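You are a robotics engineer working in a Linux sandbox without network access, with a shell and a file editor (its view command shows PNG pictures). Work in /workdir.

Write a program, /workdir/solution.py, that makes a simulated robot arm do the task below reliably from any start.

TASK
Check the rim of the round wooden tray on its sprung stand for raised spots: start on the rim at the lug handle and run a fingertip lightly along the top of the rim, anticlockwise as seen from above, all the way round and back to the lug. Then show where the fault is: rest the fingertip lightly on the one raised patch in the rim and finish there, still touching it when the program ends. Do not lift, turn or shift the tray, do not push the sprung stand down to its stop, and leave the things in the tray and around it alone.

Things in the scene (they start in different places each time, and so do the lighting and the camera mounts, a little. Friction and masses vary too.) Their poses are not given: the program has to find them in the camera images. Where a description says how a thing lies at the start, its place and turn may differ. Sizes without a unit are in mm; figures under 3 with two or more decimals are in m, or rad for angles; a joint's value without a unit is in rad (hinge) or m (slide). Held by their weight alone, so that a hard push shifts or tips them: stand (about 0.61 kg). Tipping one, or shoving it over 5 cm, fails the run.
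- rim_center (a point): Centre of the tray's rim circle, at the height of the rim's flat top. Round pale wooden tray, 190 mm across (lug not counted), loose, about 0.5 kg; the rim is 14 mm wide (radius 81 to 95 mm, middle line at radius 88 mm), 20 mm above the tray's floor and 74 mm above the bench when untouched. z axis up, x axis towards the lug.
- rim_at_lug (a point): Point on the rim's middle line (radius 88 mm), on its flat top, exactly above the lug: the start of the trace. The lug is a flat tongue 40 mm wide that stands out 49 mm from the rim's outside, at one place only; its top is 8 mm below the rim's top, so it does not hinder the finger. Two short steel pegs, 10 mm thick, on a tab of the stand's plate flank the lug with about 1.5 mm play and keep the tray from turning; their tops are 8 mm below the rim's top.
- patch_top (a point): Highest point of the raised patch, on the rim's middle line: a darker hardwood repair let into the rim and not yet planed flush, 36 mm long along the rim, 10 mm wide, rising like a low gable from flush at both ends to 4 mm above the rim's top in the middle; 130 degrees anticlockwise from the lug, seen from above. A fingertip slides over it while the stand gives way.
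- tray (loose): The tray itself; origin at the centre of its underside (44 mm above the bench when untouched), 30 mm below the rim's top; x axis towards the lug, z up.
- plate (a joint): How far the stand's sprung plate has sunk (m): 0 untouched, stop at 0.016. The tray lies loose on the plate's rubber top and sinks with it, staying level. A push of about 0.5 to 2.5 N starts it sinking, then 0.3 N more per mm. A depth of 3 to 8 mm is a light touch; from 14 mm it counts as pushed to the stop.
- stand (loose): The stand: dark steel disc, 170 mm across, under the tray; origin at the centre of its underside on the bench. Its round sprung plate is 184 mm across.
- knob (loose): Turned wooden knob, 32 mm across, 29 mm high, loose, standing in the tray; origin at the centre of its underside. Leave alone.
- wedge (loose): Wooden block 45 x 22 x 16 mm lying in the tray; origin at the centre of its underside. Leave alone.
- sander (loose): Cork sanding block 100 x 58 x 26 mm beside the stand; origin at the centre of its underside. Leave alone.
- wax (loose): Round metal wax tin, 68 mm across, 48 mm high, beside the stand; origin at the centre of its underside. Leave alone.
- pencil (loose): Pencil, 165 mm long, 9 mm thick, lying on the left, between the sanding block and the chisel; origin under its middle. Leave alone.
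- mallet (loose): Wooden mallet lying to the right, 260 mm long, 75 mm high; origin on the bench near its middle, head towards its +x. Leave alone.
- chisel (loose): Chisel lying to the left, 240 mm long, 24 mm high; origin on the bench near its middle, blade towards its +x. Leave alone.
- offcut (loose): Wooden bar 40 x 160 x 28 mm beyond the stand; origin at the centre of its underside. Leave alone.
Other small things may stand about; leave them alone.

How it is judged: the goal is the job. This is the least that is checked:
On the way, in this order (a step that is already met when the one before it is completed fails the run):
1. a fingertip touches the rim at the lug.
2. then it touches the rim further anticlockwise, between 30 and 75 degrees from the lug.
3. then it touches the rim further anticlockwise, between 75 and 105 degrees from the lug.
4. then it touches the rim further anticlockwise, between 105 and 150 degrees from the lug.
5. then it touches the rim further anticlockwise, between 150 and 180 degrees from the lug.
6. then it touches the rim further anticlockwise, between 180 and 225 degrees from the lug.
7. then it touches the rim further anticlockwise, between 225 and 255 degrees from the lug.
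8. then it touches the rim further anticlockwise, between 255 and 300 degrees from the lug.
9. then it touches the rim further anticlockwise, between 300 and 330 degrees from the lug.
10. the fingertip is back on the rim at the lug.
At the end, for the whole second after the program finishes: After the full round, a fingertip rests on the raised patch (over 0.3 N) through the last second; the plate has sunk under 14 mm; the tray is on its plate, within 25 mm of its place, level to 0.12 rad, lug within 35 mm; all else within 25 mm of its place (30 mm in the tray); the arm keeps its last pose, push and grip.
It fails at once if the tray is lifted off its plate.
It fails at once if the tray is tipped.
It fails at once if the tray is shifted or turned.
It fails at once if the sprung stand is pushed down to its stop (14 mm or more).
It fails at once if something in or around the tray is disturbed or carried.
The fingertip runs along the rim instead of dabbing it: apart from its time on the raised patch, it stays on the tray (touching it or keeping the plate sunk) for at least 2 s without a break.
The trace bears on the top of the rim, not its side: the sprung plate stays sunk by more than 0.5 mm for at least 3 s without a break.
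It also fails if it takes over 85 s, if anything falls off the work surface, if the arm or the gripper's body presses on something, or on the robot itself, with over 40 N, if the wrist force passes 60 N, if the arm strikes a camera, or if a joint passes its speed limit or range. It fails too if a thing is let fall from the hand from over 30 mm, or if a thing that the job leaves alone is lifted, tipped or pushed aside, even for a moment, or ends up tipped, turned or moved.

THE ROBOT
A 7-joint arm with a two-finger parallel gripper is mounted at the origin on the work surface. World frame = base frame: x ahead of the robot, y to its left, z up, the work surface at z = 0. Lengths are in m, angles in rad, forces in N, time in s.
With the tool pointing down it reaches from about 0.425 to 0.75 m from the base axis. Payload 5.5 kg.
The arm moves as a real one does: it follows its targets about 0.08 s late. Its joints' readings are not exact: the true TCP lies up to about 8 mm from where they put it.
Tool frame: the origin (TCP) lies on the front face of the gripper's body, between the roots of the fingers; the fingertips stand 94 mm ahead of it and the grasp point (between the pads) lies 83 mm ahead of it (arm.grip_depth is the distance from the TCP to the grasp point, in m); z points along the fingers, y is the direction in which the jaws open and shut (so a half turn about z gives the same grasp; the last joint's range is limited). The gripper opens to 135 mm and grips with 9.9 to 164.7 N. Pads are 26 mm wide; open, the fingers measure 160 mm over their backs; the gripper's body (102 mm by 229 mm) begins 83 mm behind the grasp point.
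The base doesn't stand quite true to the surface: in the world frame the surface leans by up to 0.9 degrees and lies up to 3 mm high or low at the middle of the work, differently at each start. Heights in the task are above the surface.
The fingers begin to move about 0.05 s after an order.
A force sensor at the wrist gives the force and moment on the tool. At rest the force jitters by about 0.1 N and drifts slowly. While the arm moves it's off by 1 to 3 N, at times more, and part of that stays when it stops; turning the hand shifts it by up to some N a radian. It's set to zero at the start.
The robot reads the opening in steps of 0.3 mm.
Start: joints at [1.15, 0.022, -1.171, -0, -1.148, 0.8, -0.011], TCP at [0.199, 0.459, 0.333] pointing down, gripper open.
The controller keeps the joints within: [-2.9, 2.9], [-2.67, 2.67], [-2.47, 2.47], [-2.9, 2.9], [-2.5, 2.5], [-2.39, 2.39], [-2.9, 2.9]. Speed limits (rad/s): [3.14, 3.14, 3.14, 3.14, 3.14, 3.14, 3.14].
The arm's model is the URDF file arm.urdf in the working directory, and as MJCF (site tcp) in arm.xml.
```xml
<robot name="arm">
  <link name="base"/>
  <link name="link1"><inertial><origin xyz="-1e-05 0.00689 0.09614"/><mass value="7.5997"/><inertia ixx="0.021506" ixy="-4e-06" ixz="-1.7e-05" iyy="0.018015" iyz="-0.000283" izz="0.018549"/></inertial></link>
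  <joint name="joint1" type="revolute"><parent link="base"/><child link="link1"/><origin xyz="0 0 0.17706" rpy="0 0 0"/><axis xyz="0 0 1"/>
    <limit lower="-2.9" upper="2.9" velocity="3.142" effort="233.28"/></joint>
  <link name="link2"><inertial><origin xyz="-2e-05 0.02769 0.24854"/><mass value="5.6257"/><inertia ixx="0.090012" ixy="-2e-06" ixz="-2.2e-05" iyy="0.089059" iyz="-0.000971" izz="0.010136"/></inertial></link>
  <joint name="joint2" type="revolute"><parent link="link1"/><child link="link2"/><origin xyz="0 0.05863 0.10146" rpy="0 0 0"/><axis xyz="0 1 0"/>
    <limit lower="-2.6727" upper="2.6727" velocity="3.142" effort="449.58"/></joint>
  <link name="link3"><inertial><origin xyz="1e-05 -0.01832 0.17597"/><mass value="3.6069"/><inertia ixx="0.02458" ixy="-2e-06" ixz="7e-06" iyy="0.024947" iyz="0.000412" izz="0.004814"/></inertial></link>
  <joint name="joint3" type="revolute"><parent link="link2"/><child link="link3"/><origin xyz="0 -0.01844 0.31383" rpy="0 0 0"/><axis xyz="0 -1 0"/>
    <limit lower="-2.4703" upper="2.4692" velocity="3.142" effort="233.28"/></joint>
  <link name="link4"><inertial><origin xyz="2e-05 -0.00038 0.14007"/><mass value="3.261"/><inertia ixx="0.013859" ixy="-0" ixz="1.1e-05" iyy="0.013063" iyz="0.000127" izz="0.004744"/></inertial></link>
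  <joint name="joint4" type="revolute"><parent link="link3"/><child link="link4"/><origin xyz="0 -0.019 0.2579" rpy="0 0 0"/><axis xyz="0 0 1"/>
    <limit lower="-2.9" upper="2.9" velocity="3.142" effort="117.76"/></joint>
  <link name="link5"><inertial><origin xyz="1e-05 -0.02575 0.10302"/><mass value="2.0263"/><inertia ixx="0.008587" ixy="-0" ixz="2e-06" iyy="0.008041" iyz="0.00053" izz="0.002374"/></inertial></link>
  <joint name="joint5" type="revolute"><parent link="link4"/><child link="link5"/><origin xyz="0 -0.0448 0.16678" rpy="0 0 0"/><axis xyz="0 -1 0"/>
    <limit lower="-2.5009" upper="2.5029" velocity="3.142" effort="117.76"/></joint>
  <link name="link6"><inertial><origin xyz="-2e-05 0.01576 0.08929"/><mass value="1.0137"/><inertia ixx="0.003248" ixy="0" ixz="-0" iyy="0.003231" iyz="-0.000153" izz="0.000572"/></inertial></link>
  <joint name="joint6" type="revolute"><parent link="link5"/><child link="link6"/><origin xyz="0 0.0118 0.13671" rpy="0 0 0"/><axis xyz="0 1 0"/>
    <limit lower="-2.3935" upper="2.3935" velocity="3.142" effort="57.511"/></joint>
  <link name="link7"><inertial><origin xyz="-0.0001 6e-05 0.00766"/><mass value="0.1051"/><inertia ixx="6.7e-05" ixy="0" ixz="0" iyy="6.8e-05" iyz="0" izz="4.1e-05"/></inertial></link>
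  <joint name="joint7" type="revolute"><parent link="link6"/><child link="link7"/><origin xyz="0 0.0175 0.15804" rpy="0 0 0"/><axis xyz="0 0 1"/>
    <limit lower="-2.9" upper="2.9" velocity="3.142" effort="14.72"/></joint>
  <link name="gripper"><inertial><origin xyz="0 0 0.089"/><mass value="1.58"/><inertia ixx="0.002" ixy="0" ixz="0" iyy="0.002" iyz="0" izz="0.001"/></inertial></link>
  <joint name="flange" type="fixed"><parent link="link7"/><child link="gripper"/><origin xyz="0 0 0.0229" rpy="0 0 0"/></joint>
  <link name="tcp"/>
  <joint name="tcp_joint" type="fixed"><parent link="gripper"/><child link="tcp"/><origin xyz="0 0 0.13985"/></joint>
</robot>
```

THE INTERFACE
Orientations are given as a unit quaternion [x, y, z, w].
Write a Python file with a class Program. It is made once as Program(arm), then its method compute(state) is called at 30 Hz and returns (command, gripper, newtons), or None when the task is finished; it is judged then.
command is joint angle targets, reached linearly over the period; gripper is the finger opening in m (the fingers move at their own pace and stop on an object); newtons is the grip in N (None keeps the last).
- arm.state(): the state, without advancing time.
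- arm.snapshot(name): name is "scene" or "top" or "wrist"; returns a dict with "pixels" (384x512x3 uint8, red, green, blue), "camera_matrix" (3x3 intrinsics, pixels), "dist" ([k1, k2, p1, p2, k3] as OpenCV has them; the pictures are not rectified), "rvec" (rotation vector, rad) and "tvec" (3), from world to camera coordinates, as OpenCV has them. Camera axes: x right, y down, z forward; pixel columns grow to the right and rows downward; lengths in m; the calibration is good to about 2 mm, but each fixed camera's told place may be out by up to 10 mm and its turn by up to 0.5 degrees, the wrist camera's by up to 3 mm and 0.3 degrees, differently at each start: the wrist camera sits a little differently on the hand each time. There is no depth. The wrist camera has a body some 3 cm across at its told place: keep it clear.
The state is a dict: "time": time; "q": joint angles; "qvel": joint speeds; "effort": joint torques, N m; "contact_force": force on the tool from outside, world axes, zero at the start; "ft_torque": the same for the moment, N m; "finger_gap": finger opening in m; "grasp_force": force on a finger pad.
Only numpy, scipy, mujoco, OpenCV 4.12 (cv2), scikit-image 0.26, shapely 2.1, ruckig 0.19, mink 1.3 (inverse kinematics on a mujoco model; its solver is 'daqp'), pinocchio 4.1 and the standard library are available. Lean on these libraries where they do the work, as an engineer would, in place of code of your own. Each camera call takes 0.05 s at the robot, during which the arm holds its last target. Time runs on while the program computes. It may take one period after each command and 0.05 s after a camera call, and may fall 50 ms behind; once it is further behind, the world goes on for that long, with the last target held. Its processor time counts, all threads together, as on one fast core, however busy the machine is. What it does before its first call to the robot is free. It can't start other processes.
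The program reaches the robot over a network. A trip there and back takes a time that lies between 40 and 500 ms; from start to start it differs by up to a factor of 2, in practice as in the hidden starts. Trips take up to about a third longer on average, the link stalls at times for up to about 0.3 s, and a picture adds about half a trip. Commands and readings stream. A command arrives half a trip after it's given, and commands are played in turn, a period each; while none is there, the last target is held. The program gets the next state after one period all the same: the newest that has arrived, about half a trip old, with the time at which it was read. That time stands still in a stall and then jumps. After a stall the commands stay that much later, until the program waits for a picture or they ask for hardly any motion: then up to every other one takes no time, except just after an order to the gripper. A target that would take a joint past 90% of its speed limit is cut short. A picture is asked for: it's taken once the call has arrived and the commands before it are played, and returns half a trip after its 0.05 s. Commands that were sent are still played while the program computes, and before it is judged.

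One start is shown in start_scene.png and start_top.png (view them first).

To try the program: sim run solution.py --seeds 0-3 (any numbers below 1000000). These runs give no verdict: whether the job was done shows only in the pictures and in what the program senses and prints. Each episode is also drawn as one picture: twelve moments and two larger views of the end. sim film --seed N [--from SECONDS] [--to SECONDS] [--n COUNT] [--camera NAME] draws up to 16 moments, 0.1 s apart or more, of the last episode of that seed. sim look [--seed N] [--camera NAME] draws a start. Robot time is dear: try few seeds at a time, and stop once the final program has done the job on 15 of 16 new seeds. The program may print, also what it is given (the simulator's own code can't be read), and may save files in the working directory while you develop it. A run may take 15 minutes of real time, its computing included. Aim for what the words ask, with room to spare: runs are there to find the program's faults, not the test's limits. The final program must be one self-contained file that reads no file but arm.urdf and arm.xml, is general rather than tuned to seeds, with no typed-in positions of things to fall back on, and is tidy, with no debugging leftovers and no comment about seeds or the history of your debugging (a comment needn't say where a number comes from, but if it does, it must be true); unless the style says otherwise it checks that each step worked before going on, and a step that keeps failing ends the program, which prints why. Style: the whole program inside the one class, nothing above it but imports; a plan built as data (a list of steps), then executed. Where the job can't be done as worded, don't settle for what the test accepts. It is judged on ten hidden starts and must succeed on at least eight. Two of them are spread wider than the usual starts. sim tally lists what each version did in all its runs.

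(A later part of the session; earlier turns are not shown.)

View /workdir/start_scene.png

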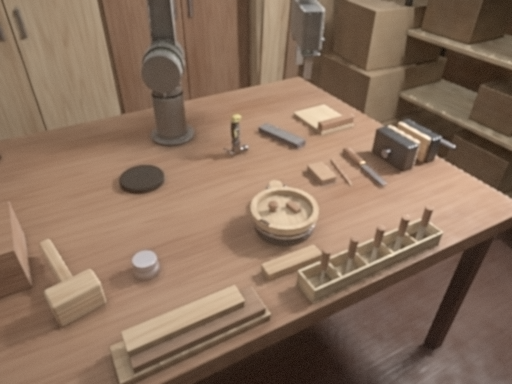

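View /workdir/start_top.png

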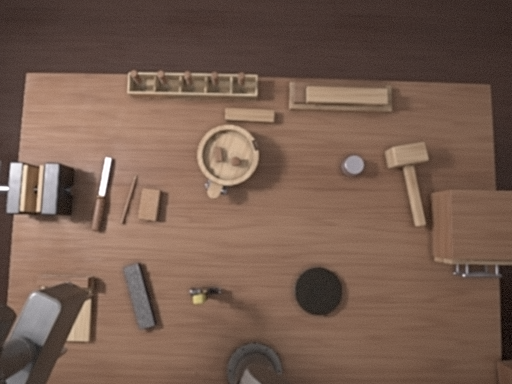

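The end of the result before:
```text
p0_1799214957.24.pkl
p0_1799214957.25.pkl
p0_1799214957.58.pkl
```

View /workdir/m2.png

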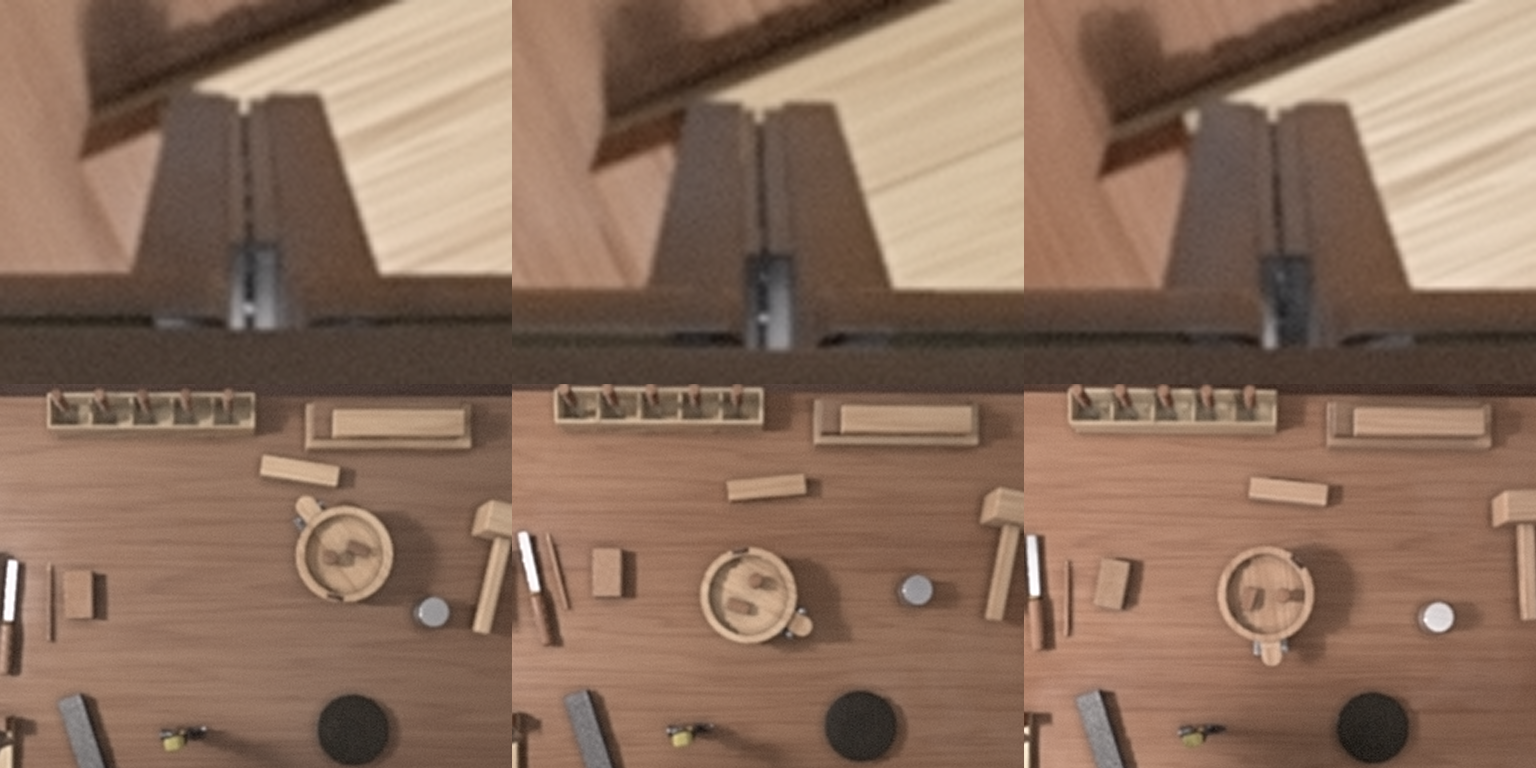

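```bash
cd /workdir; cat > p1.py <<'E'
import numpy as np, pickle, time, cv2, mujoco, mink
class Program:
    def __init__(s, arm):
        s.arm=arm; s.m=mujoco.MjModel.from_xml_path('arm.xml'); s.D=mujoco.MjData(s.m)
        s.cfg=mink.Configuration(s.m); s.task=mink.FrameTask('tcp','site',1.,.5); s.post=mink.PostureTask(s.m,1e-3)
        s.lim=[mink.ConfigurationLimit(s.m)]
        s.g=s.run(); s.log=[]; s.d={'views':[]}; s.tag=''
    def fk(s,q):
        s.D.qpos[:]=q; mujoco.mj_kinematics(s.m,s.D); R=s.D.site_xmat[0].reshape(3,3)
        return np.r_[s.D.site_xpos[0]+.094*R[:,2],np.arctan2(-R[1,0],-R[0,0])]
    def ik(s,p):
        c,n=np.cos(p[3]),np.sin(p[3]); R=np.array([[-c,-n,0],[-n,c,0],[0,0,-1.]])
        s.task.set_target(mink.SE3.from_rotation_and_translation(mink.SO3.from_matrix(R),p[:3]+[0,0,.094]))
        for _ in range(3): s.cfg.integrate_inplace(mink.solve_ik(s.cfg,[s.task,s.post],1.,'daqp',damping=1e-4,limits=s.lim),1.)
        s.p=np.array(p); return s.cfg.q.copy()
    def move(s,p,T):
        a=s.p.copy(); n=int(T*30)
        for i in range(1,n+1):
            u=i/n; yield s.ik(a+(p-a)*u**3*(10-15*u+6*u*u))
    def hold(s,T):
        for i in range(int(T*30)): yield s.cfg.q.copy()
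    def compute(s,st):
        s.st=st; q=next(s.g,None)
        if q is None:
            s.d['log']=s.log; pickle.dump(s.d,open('d/p1_%d_%d.pkl'%tuple(s.c*1000),'wb')); return None
        s.log.append((s.tag,st,s.fk(st['q']),s.p.copy())); return q,0.,15
    def top(s):
        t=s.d['top']=s.arm.snapshot('top')
        X,Y=np.meshgrid(.25+np.arange(220)*.003,-.51+np.arange(340)*.003,indexing='ij')
        P=np.stack([X,Y,X*0+.074],-1).reshape(-1,3)
        uv=cv2.projectPoints(P,np.array(t['rvec']),np.array(t['tvec']),np.array(t['camera_matrix']),np.array(t['dist']))[0].reshape(*X.shape,2).astype('f')
        im=cv2.remap(np.log(t['pixels'][...,1].astype('f')+10),uv,None,cv2.INTER_CUBIC)
        gx,gy=np.gradient(im); n=np.hypot(gx,gy)+.05
        a,b=np.mgrid[-36:37,-36:37]*.003; r=np.hypot(a,b)+1e-9; w=np.exp(-.5*((r-.095)/.002)**2); w/=w.sum()
        sc=-cv2.filter2D(gx/n,-1,w*a/r)-cv2.filter2D(gy/n,-1,w*b/r)
        i=np.unravel_index(sc.argmax(),sc.shape); c=np.array([X[i],Y[i]])
        print(c,sc.max(),sc[np.hypot(X-c[0],Y-c[1])>.03].max()); return c
    def probe(s,xy,yaw,z0):
        yield from s.move(np.r_[xy,z0,yaw],1.2); yield from s.hold(.8)
        f0=np.mean([l[1]['contact_force'][2] for l in s.log[-6:]])
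        while np.mean([l[1]['contact_force'][2] for l in s.log[-3:]])-f0<1.2 and s.p[2]>.06:
            yield s.ik(s.p-[0,0,.005/30,0])
        s.zc=s.fk(s.st['q'])[2]; print(s.tag,s.zc)
        yield from s.hold(.6)
    def run(s):
        s.cfg.update(s.st['q']); s.post.set_target(s.st['q']); s.p=s.fk(s.st['q'])
        c=s.c=s.top(); b=np.arctan2(c[1],c[0])
        for k,y in enumerate(np.radians([135,45,-45,-135])):
            s.tag='view'; yaw=b+y
            yield from s.move(np.r_[c+.11*np.array([np.sin(yaw),-np.cos(yaw)])+.05*np.array([np.cos(yaw),np.sin(yaw)]),.2,yaw],2.5 if k==0 else 1.6)
            yield from s.hold(.4); s.d['views'].append(s.arm.snapshot('wrist'))
        yield from s.move(np.r_[c+[.088,0],.12,b],2.2)
        z0=.088
        for k in range(6):
            s.tag=f'probe{k}'; a=k*np.pi/3
            yield from s.probe(c+.09*np.array([np.cos(a),np.sin(a)]),b,z0); z0=min(s.zc+.008,z0) if k==0 else z0
            if k==0: s.d['touch']=s.arm.snapshot('wrist')
            s.tag='up'
            if k<5: yield from s.move(s.p*[1,1,0,1]+[0,0,z0+.012,0],.5); a+=np.pi/3; yield from s.move(np.r_[c+.09*np.array([np.cos(a),np.sin(a)]),s.p[2:]],.8)
        s.tag='press'; z=s.zc-.004
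        yield from s.move(s.p*[1,1,0,1]+[0,0,z,0],1); yield from s.hold(1)
        s.tag='trace'
        for u in np.linspace(0,1,540):
            t=a+2*np.pi*(u if 0 else u*u*(3-2*u)); yield s.ik(np.r_[c+.09*np.array([np.cos(t),np.sin(t)]),z,b])
        s.tag='end'; yield from s.hold(1); yield from s.move(s.p+[0,0,.012,0],2); yield from s.hold(1)
E
sim run p1.py --seeds 0-2; python -c "import matplotlib" ; ls d
```

```text
seed 0: ran (70.04 s)
  peaks (forces smoothed over 0.04 s; joint_speed as a share of its limit): {'wrist_N': 5.17, 'joint_speed': 0.7}
  printed:
    [0.532 0.03 ] 0.60962576 0.22982523
    probe0 0.076251359474598
    probe1 0.0768281508692436
    probe2 0.07693027234813243
    probe3 0.07626966266888857
    probe4 0.07547512798856618
    probe5 0.07963995062626383
seed 1: ran (72.86 s)
  peaks (forces smoothed over 0.04 s; joint_speed as a share of its limit): {'wrist_N': 7.37, 'joint_speed': 0.69}
  printed:
    [0.541 0.198] 0.7444089 0.1871053
    probe0 0.07263428986315812
    probe1 0.07312335255203772
    probe2 0.06052263152740815
    probe3 0.07456231733321872
    probe4 0.0742936644210535
    probe5 0.07314133735456647
seed 2: ran (74.62 s)
  peaks (forces smoothed over 0.04 s; joint_speed as a share of its limit): {'wrist_N': 9.45, 'joint_speed': 0.7}
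  printed:
    [0.529 0.039] 0.7040057 0.20177697
    probe0 0.07633037979192307
    probe1 0.0739106108493062
    probe2 0.073531132248079
    probe3 0.07269859519343332
    probe4 0.07185616401752169
    probe5 0.07238255894833429
seed 0 drawn, picture: /workdir/pics/film_7_0.png
seed 1 drawn, picture: /workdir/pics/film_7_1.png
seed 2 drawn, picture: /workdir/pics/film_7_2.png
3 run
p0_1799214957.24.pkl
p0_1799214957.25.pkl
p0_1799214957.58.pkl
p1_529_39.pkl
p1_532_30.pkl
p1_540_197.pkl
Traceback (most recent call last):
  File "<string>", line 1, in <module>
    import matplotlib
ModuleNotFoundError: No module named 'matplotlib'
```

```bash
cd /workdir; cat > plot.py <<'E'
import pickle,glob,cv2,numpy as np,sys
rows=[];vs=[]
for f in sys.argv[1:]:
    d=pickle.load(open(f,'rb'));L=d['log']
    t=np.array([l[1]['time'] for l in L]);F=np.array([l[1]['contact_force'] for l in L]);P=np.array([l[2] for l in L])
    im=np.full((400,1800,3),255,np.uint8);sx=1800/t[-1]
    for v in range(-8,12,1): cv2.line(im,(0,240-v*20),(1800,240-v*20),(170,)*3 if v%5==0 else (230,)*3)
    for v in range(0,85,5): cv2.line(im,(int(v*sx),0),(int(v*sx),400),(220,)*3);cv2.putText(im,str(v),(int(v*sx),395),0,.4,(0,0,0))
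    for y,c in((F[:,0],(150,150,255)),(F[:,1],(120,220,120)),(F[:,2],(255,0,0)),((P[:,2]-.074)*500,(0,0,0))):
        cv2.polylines(im,[np.c_[t*sx,240-y*20].astype(np.int32)],False,c,1,cv2.LINE_AA)
    cv2.putText(im,f,(5,15),0,.5,(0,0,0))
    rows.append(im);vs.append(np.hstack([v['pixels'][:280,:,::-1] for v in d['views'][:4]]))
cv2.imwrite('f.png',np.vstack(rows));cv2.imwrite('v.png',np.vstack(vs))
E
python plot.py d/p1_532_30.pkl d/p1_540_197.pkl d/p1_529_39.pkl
```

View /workdir/f.png

View /workdir/v.png

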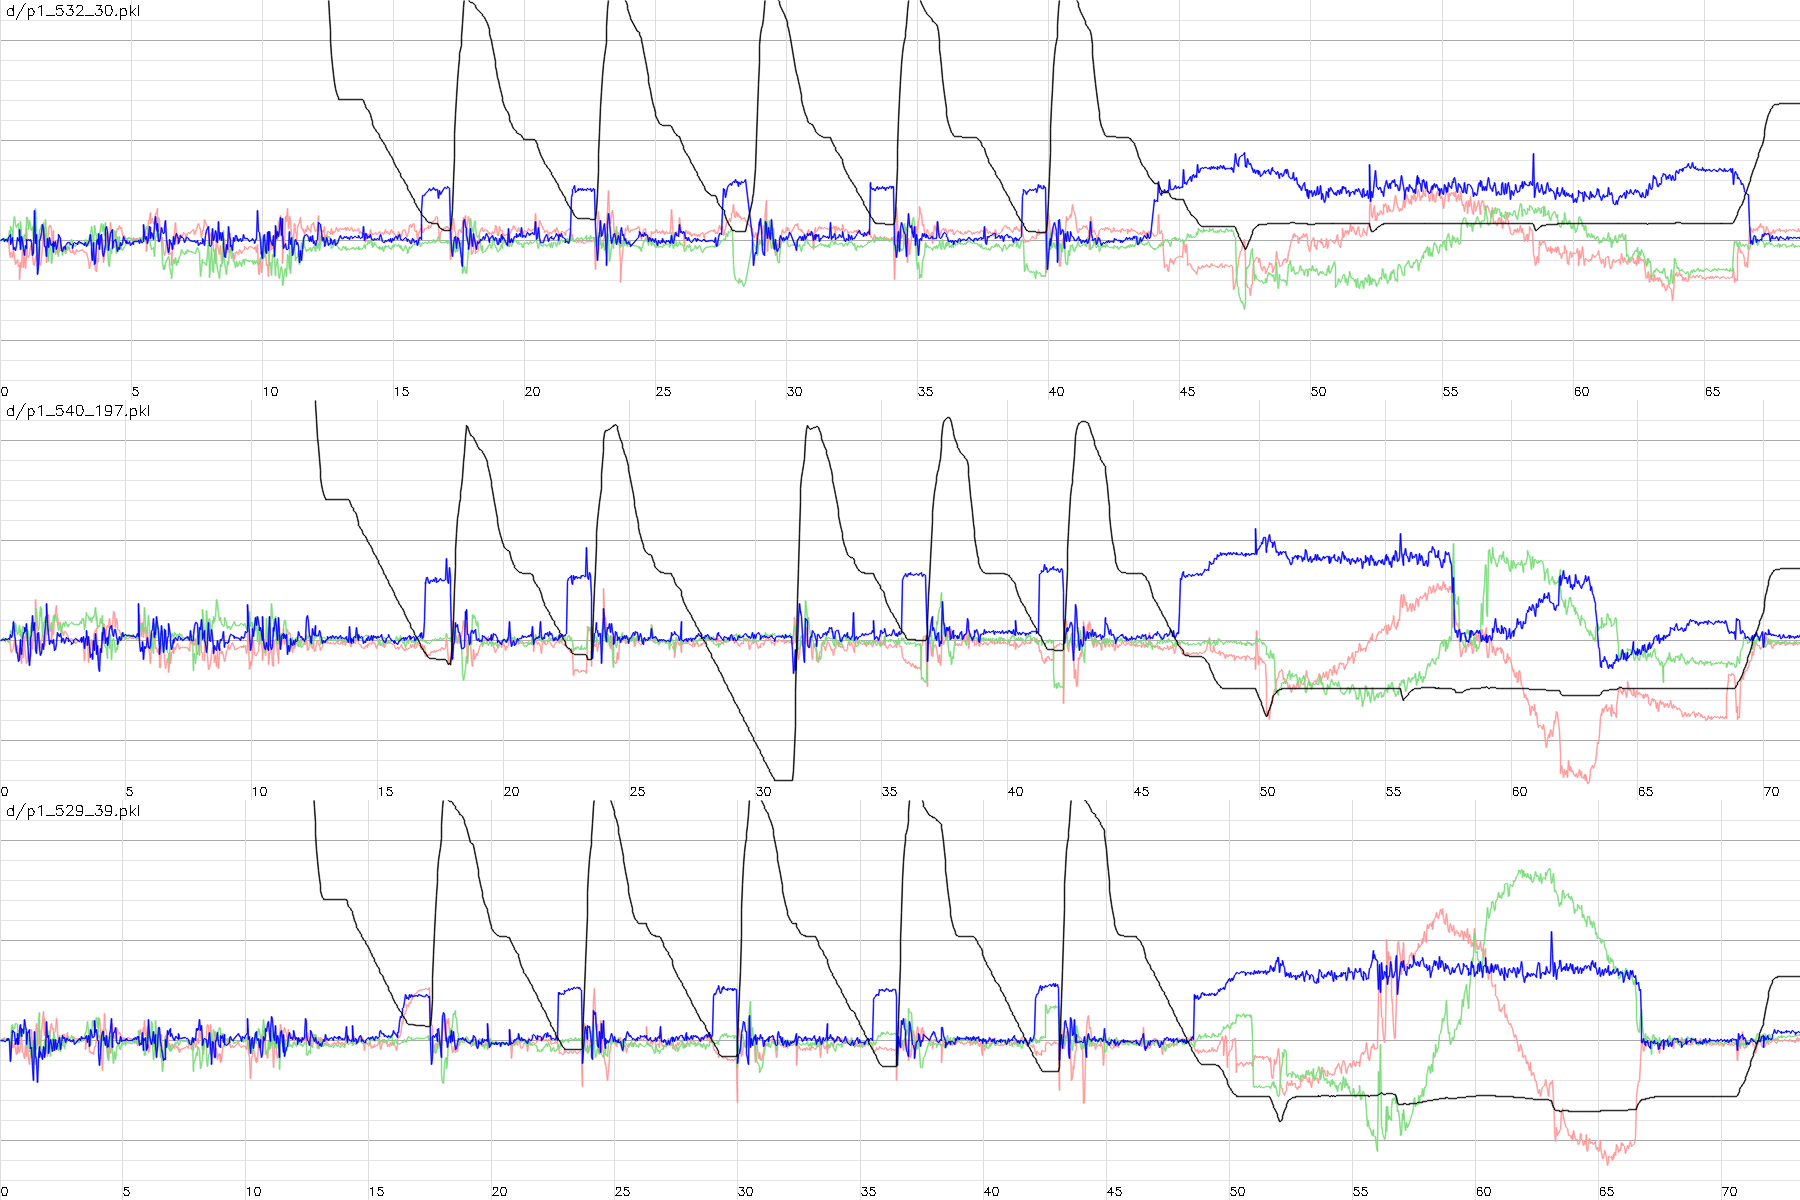

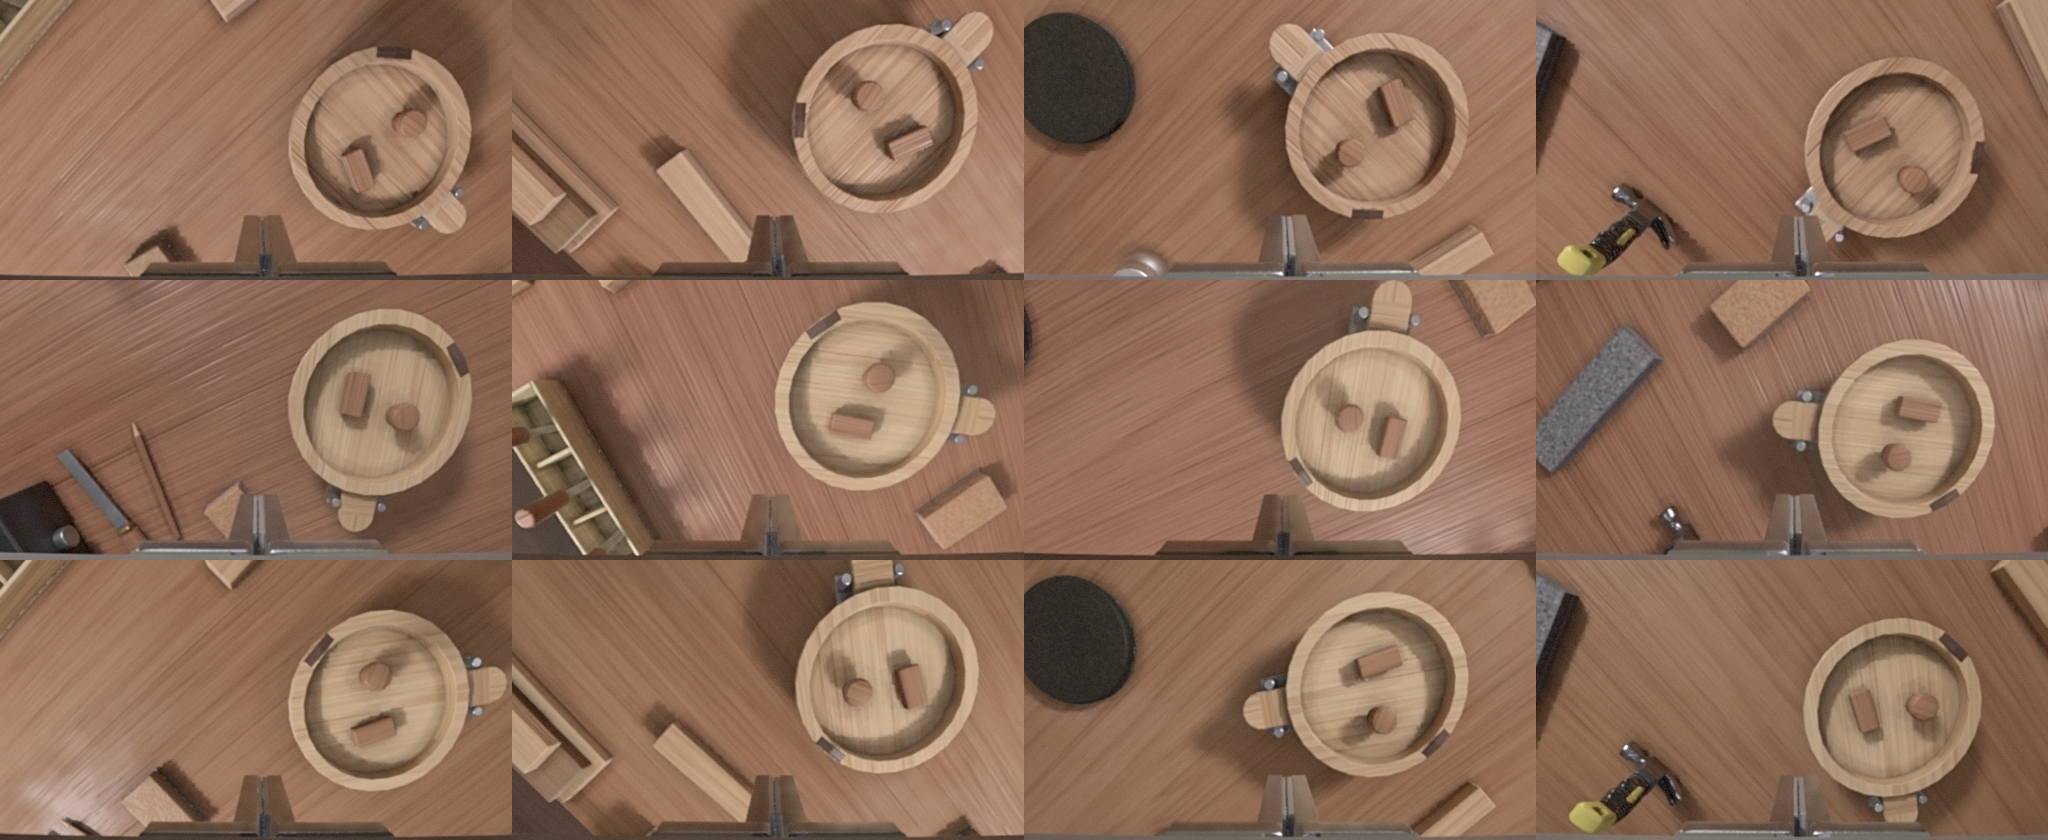

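```bash
cd /workdir; sim film --seed 2 --from 52 --to 67 --n 12 --camera wrist; cat > plot2.py <<'E'
import pickle,cv2,numpy as np,sys
from p1 import Program
rows=[]
for f in sys.argv[1:]:
    d=pickle.load(open(f,'rb'));L=[l for l in d['log'] if l[0] in('press','trace','end')]
    s=Program(None);s.cfg.update(L[0][1]['q']);s.post.set_target(d['log'][0][1]['q'])
    Qc=np.array([s.ik(l[3]) for l in L]);Q=np.array([l[1]['q'] for l in L]);t=np.array([l[1]['time'] for l in L]);P=np.array([l[2] for l in L])
    C=np.array([l[3] for l in L]);c=(C.max(0)+C.min(0))[:2]/2
    tc=t[0]+np.arange(len(t))/30
    f_=lambda lag:np.array([np.interp(t-lag,tc,Qc[:,j]) for j in range(7)]).T
    lag=min(np.arange(-.3,1,.005),key=lambda l:np.abs(f_(l)-Q).sum());E=Q-f_(lag);print(lag)
    im=np.full((400,1800,3),255,np.uint8);sx=1800/(t[-1]-t[0])
    for v in range(-10,10): cv2.line(im,(0,200-v*20),(1800,200-v*20),(170,)*3 if v%5==0 else (230,)*3)
    for y,col in(((np.linalg.norm(P[:,:2]-c,axis=1)-.09)*1e3,(0,0,0)),(E[:,0]*1e3,(0,0,255)),(E[:,1]*1e3,(0,180,0)),(E[:,2]*1e3,(255,0,0)),(E[:,4]*1e3,(255,0,255)),(E[:,5]*1e3,(0,180,255))):
        cv2.polylines(im,[np.c_[(t-t[0])*sx,200-y*20].astype(np.int32)],False,col,1,cv2.LINE_AA)
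    rows.append(im)
    v=d['touch'];print(Q[0])
cv2.imwrite('f.png',np.vstack(rows))
E
python plot2.py d/p1_532_30.pkl d/p1_540_197.pkl d/p1_529_39.pkl; ls -t pics | head -2
```

View /workdir/f.png

```text
picture: /workdir/pics/part_0_2.png
0.2550000000000005
[-9.27228239e-02  2.41220145e-01 -1.28071237e+00  1.46132038e-04
 -9.95735339e-01  6.24352247e-01 -1.49057684e-01]
0.16500000000000042
[ 1.92522902e-01  2.97505779e-01 -1.23076950e+00 -4.39992725e-04
 -9.71386306e-01  6.41857593e-01 -1.58271634e-01]
0.2350000000000005
[-7.76171025e-02  2.33733131e-01 -1.30257835e+00 -3.66207243e-04
 -9.96526192e-01  6.08726526e-01 -1.51213737e-01]
part_0_2.png
film_7_2.png
```

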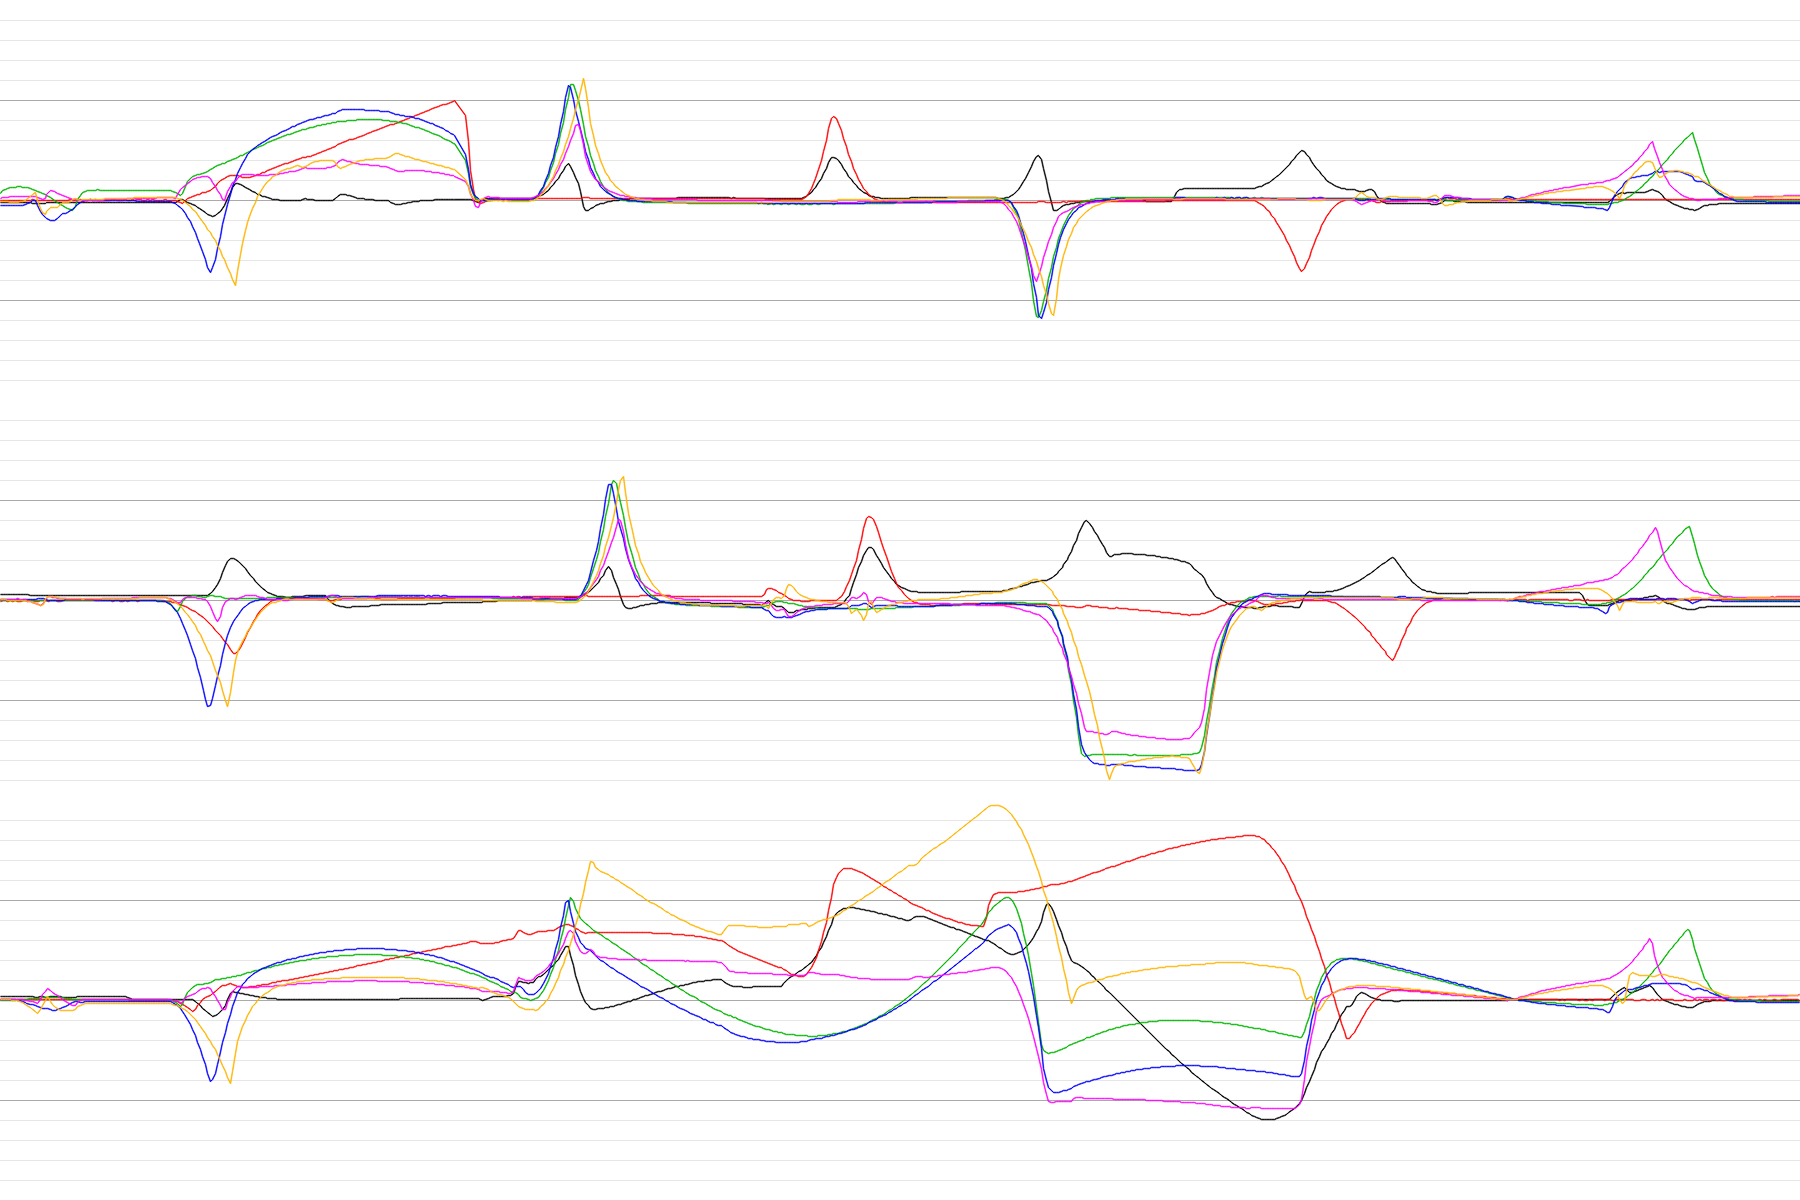

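View /workdir/pics/part_0_2.png

View /workdir/pics/film_7_0.png

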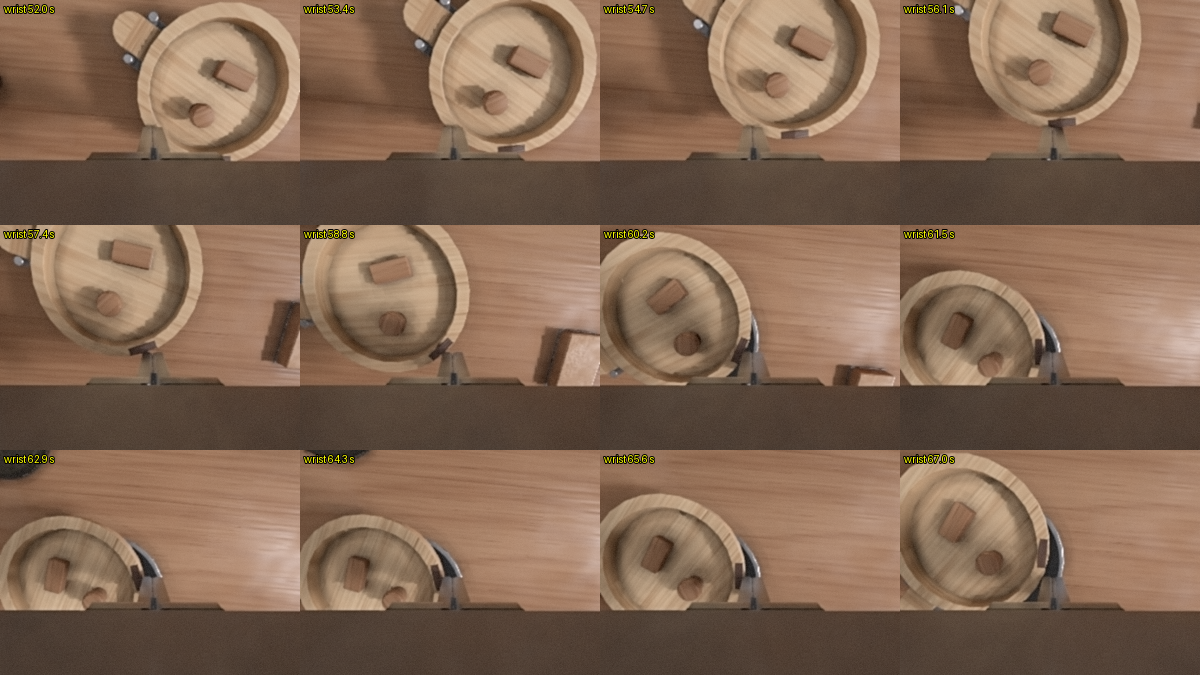

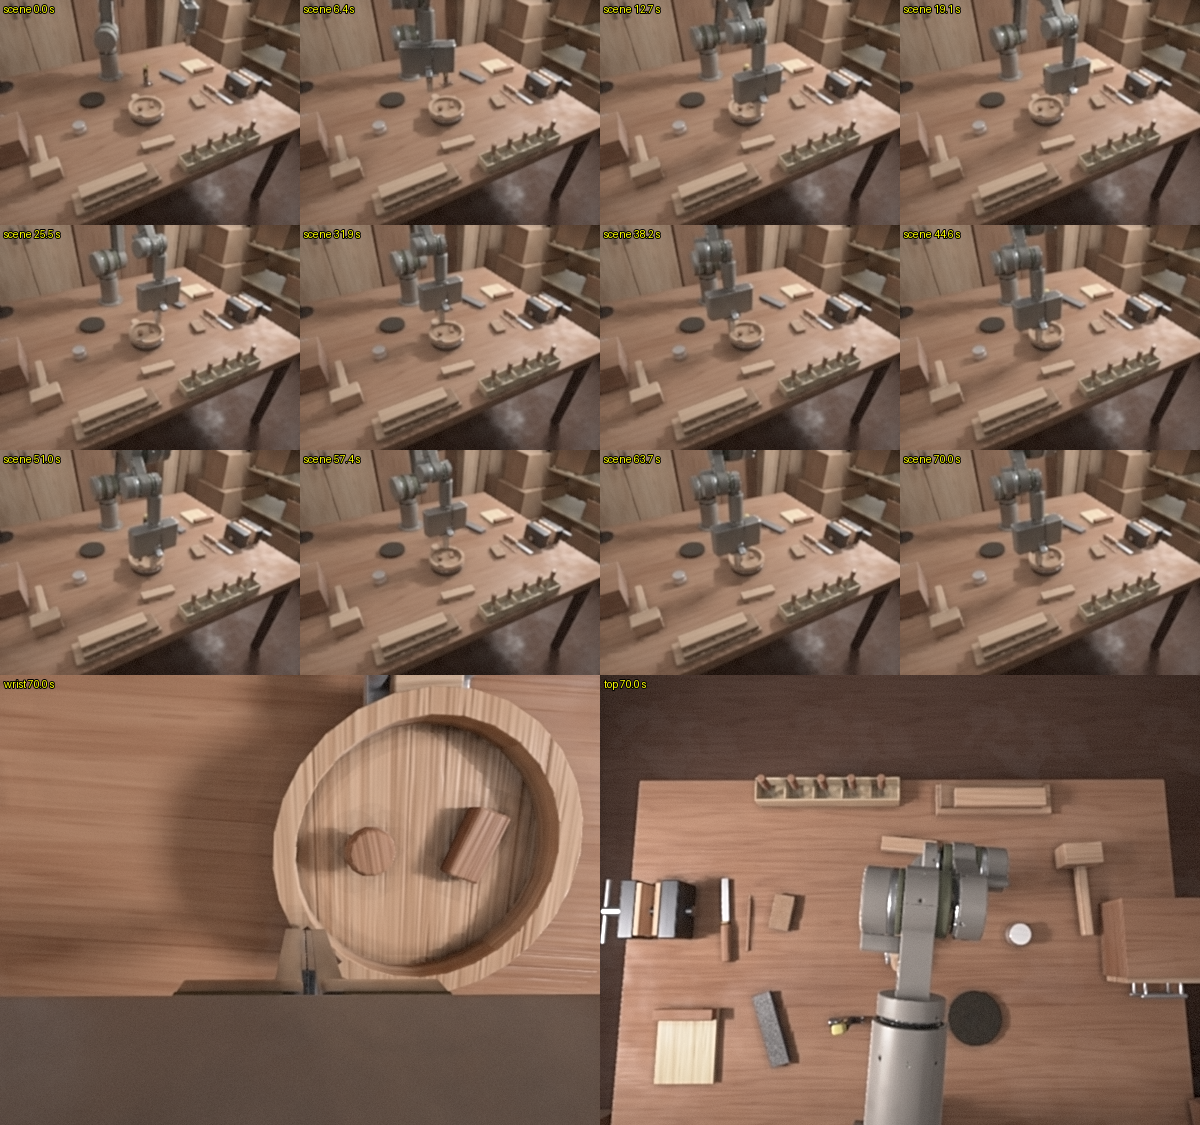

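```bash
cd /workdir; cat > v1.py <<'E'
import pickle,cv2,numpy as np,glob,time
from scipy import ndimage as ni, optimize as op
np.set_printoptions(precision=4,suppress=True)
def proj(s,P):
    C=P@cv2.Rodrigues(np.array(s['rvec']))[0].T+np.ravel(s['tvec']);x=C[...,:2]/C[...,2:];K=np.array(s['camera_matrix'])
    return x*(1+s['dist'][0]*(x*x).sum(-1,keepdims=True))*K[0,0]+K[:2,2]
d=pickle.load(open(sorted(glob.glob('d/p0*'))[2],'rb'))
for a,b in(((236,115),(199,298)),((428,209),(135,74)),((326,254),(241,76))):
    r=op.least_squares(lambda P:np.r_[proj(d['scene'],P)-a,proj(d['top'],P)-b],[.5,0,.1]);print(r.x,r.fun)
rows=[]
for f in sorted(glob.glob('d/p1*')):
    d=pickle.load(open(f,'rb'));c=np.array([float(x) for x in f[5:-4].split('_')])/1e3
    X,Y=np.meshgrid(c[0]-np.arange(-160,160)*.001,c[1]-np.arange(-160,160)*.001,indexing='ij');row=[]
    for v in d['views']+[d['top']]:
        row.append(cv2.remap(v['pixels'],proj(v,np.stack([X,Y,X*0+.074],-1)).astype('f'),None,cv2.INTER_CUBIC)[...,::-1])
    a=np.hstack(row);l=np.log(a+5.);rows.append(a)
    if len(rows)<6: rows.append(np.repeat(np.clip(128+900*(l[...,1]-.62*l[...,2]-.38*l[...,0]),0,255).astype('u1')[...,None],3,2))
cv2.imwrite('v.png',np.vstack(rows))
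E
python v1.py
```

View /workdir/v.png

```text
[0.2683 0.1531 0.1791] [ 4.0611 -0.2761  2.922   1.2987]
[0.9174 0.3602 0.1664] [-0.0927  0.0316 -0.0931 -0.0704]
[0.9174 0.0494 0.1454] [-1.1336  0.1975 -1.3337 -0.7498]
```

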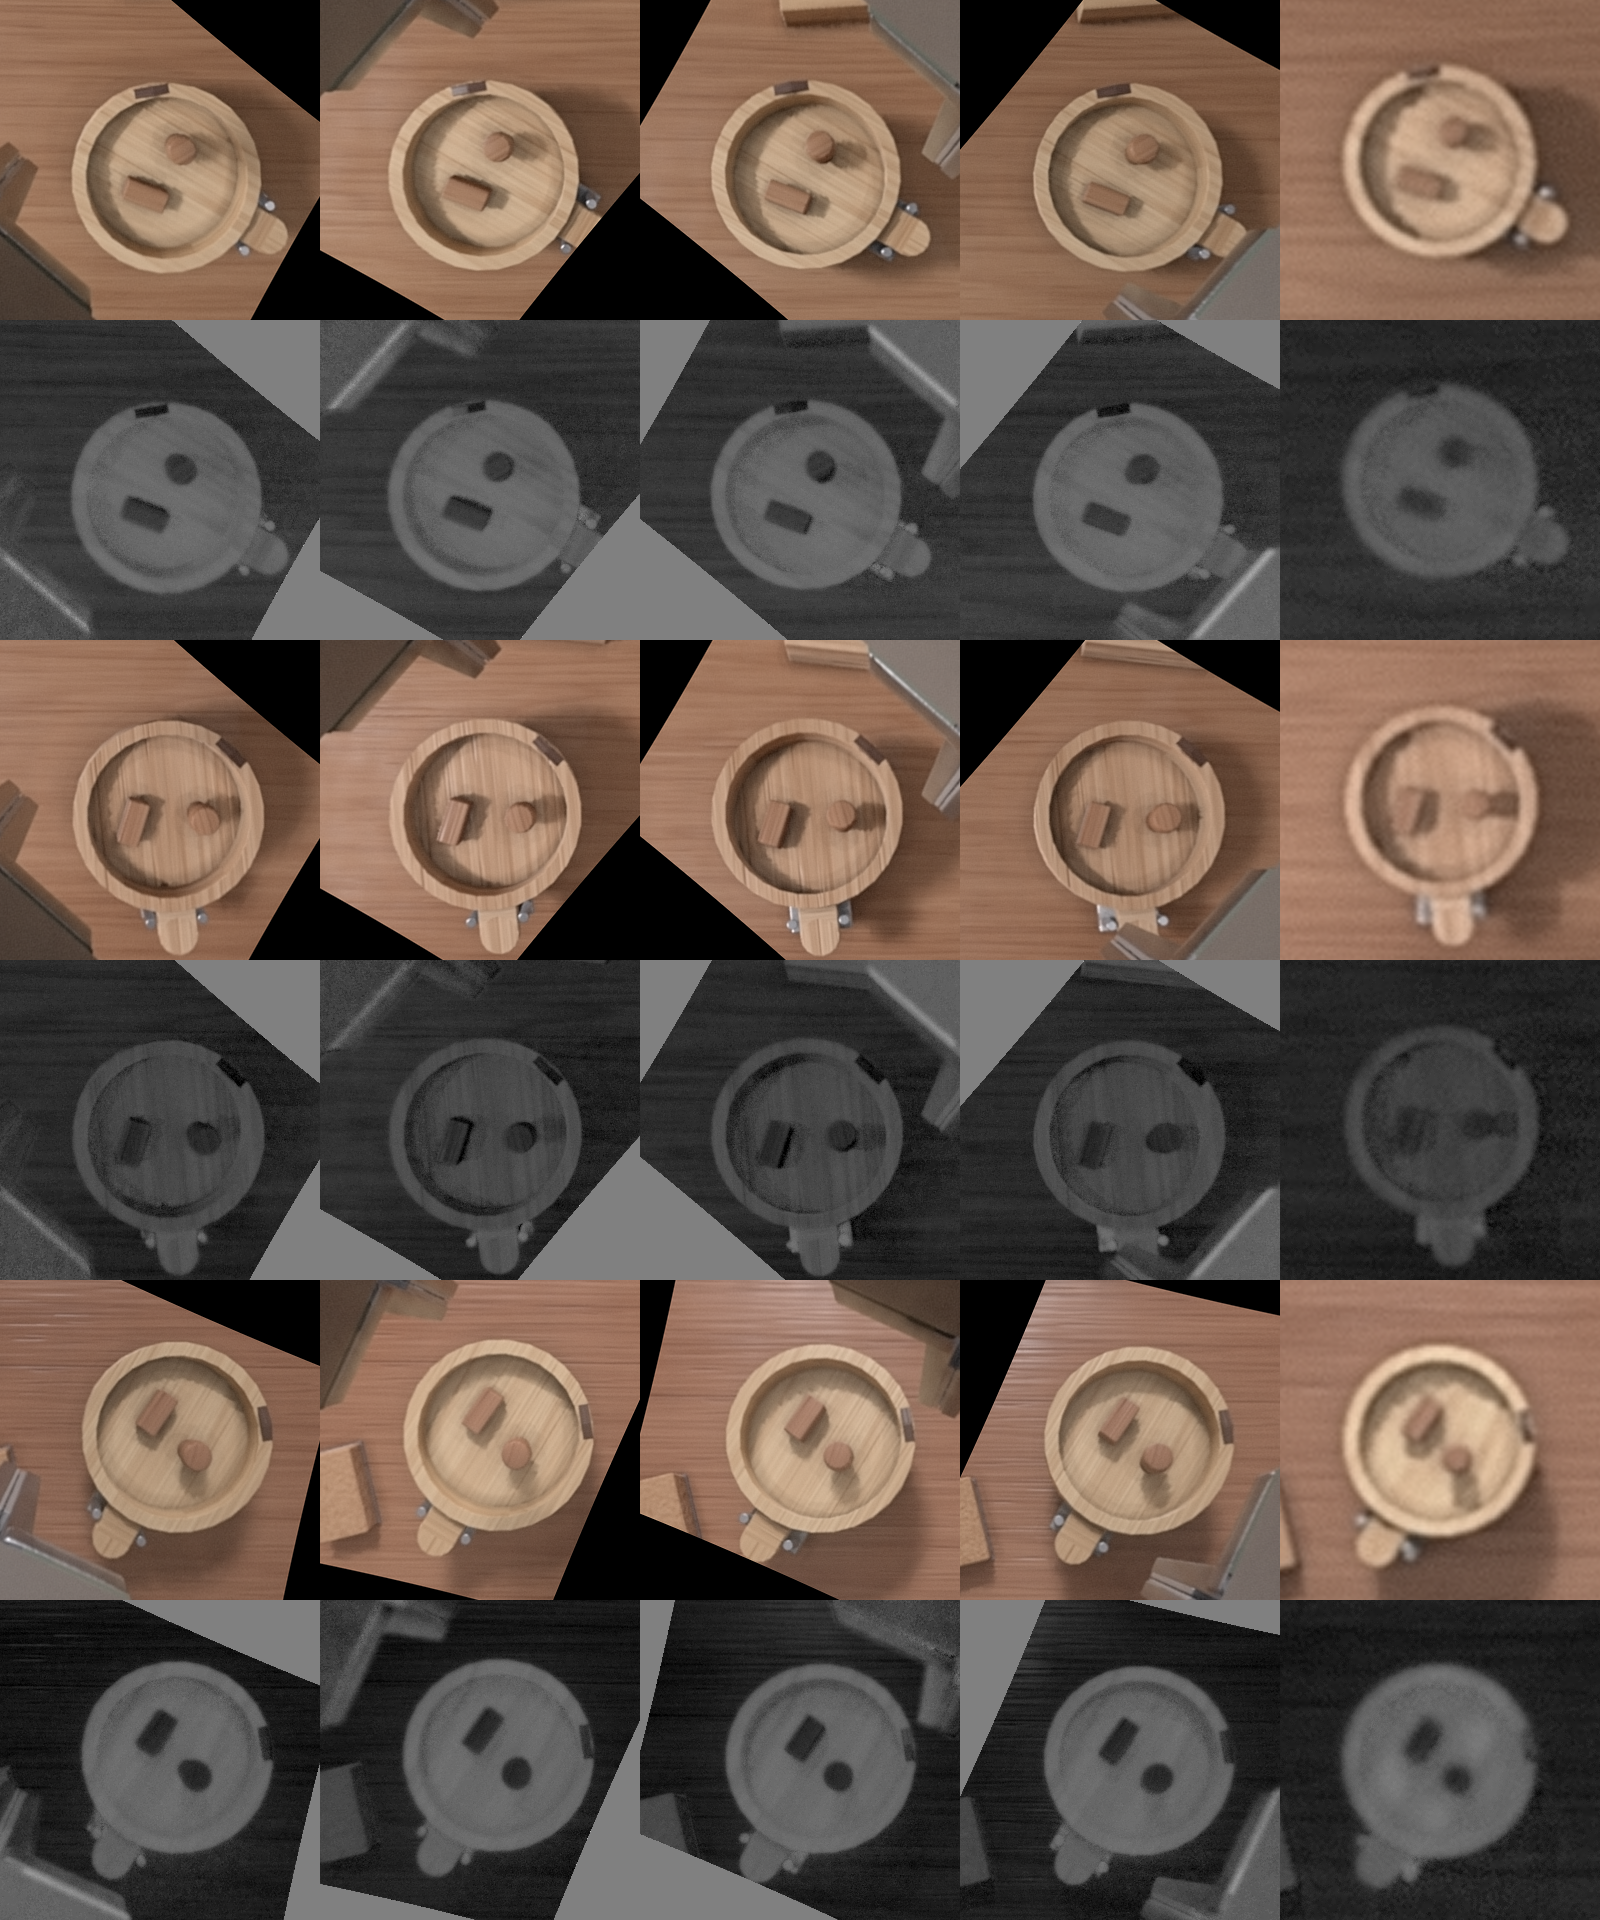

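```bash
cd /workdir; cat > v2.py <<'E'
import pickle,cv2,numpy as np,glob,time
from scipy import ndimage as ni, optimize as op
np.set_printoptions(precision=2,suppress=True,linewidth=150)
def proj(s,P):
    return cv2.projectPoints(P.reshape(-1,3),np.array(s['rvec']),np.array(s['tvec']),np.array(s['camera_matrix']),np.array(s['dist']))[0].reshape(*P.shape[:-1],2)
def pale(v,w):
    l=np.log(v['pixels'].astype('f')+5);return l@np.float32(w)
def samp(v,P,w): return cv2.remap(pale(v,w),proj(v,P).astype('f'),None,cv2.INTER_CUBIC,borderMode=cv2.BORDER_REPLICATE)
pr={'532':[76.25,76.83,76.93,76.27,75.48,None],'540':[72.63,73.12,None,74.56,74.29,73.14],'529':[None,73.91,73.53,72.70,71.86,72.38]}
ini={'532':[.517,.023],'540':[.543,.180],'529':[.513,.033]}
for w in ([0,1,0],[-1.24,3,-.76],[-2.5,5,-1.5]):
  print(w)
  for f in sorted(glob.glob('d/p1*')):
    d=pickle.load(open(f,'rb'));k=f[5:8];c=np.r_[ini[k],.074]
    a=np.radians(np.arange(0,360,2.));U=np.c_[np.cos(a),np.sin(a),0*a];r=np.arange(.088,.102,.0002)
    obs=[]
    for v in d['views']:
        g=-ni.gaussian_filter(samp(v,c+U[:,None]*r[None,:,None],w),(0,4),order=(0,1),mode='nearest');e=c+U*r[g.argmax(1)][:,None]
        R=cv2.Rodrigues(np.array(v['rvec']))[0];t=np.ravel(v['tvec']);obs.append((R,t,e@R.T+t))
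    def res(x):
        o=[];n=np.r_[-x[3:5],1];M=cv2.Rodrigues(x[8:11])[0]
        for R,t,ray in obs:
            eye=(x[5:8]-t)@R;D=ray@M.T@R;p=eye+D*((x[:3]-eye)@n/(D@n))[:,None];o.append((np.linalg.norm(p-x[:3],axis=1)-.095)/.0005)
        return np.r_[np.concatenate(o),x[5:8]/.002,x[8:11]/.003]
    def loss(z):
        r=np.array([np.log1p(z),1/(1+z),-1/(1+z)**2]);r[0,-6:]=z[-6:]*4;r[1,-6:]=4;r[2,-6:]=0;return r
    s=op.least_squares(res,np.r_[c,np.zeros(8)],loss=loss,x_scale=1e-3)
    A=np.array([[1,.09*np.cos(i*np.pi/3),.09*np.sin(i*np.pi/3),z] for i,z in enumerate(pr[k]) if z])
    print(s.x*1e3,(abs(s.fun)<2).mean(),'touch',np.linalg.lstsq(A[:,:3],A[:,3])[0])
E
python v2.py
```

```text
[0, 1, 0]
[513.99  33.72  73.01 -19.66   1.71   0.26  -0.99  -0.27   1.62  -3.2   -1.1 ] 0.8484848484848485 touch [72.95  3.86 10.26]
[518.15  23.16  76.13 -23.34   0.33   0.5   -0.47  -0.12   1.75  -1.94  -0.65] 0.7176308539944903 touch [76.21 -0.2   8.88]
[543.54 178.99  74.04 -33.52  -4.35   2.45  -0.45  -0.14   0.67  -0.14  -0.31] 0.8209366391184573 touch [ 73.64 -11.04  -0.76]
[-1.24, 3, -0.76]
[513.98  33.72  73.06 -19.33   2.19   0.32  -1.01  -0.28   1.59  -3.3   -1.14] 0.8415977961432507 touch [72.95  3.86 10.26]
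[518.13  23.2   76.24 -22.37  -0.5    0.53  -0.49  -0.13   1.71  -1.9   -0.64] 0.7162534435261708 touch [76.21 -0.2   8.88]
[543.53 178.94  74.14 -33.16  -2.87   2.47  -0.4   -0.12   0.86  -0.12  -0.29] 0.8168044077134986 touch [ 73.64 -11.04  -0.76]
[-2.5, 5, -1.5]
[513.99  33.71  73.08 -19.94   2.56   0.36  -0.97  -0.27   1.75  -3.37  -1.15] 0.8429752066115702 touch [72.95  3.86 10.26]
[518.14  23.19  76.34 -21.99  -0.74   0.52  -0.55  -0.15   1.44  -1.81  -0.63] 0.7148760330578512 touch [76.21 -0.2   8.88]
[543.53 178.93  74.21 -33.31  -2.97   2.49  -0.39  -0.12   0.88  -0.12  -0.29] 0.8236914600550964 touch [ 73.64 -11.04  -0.76]
```

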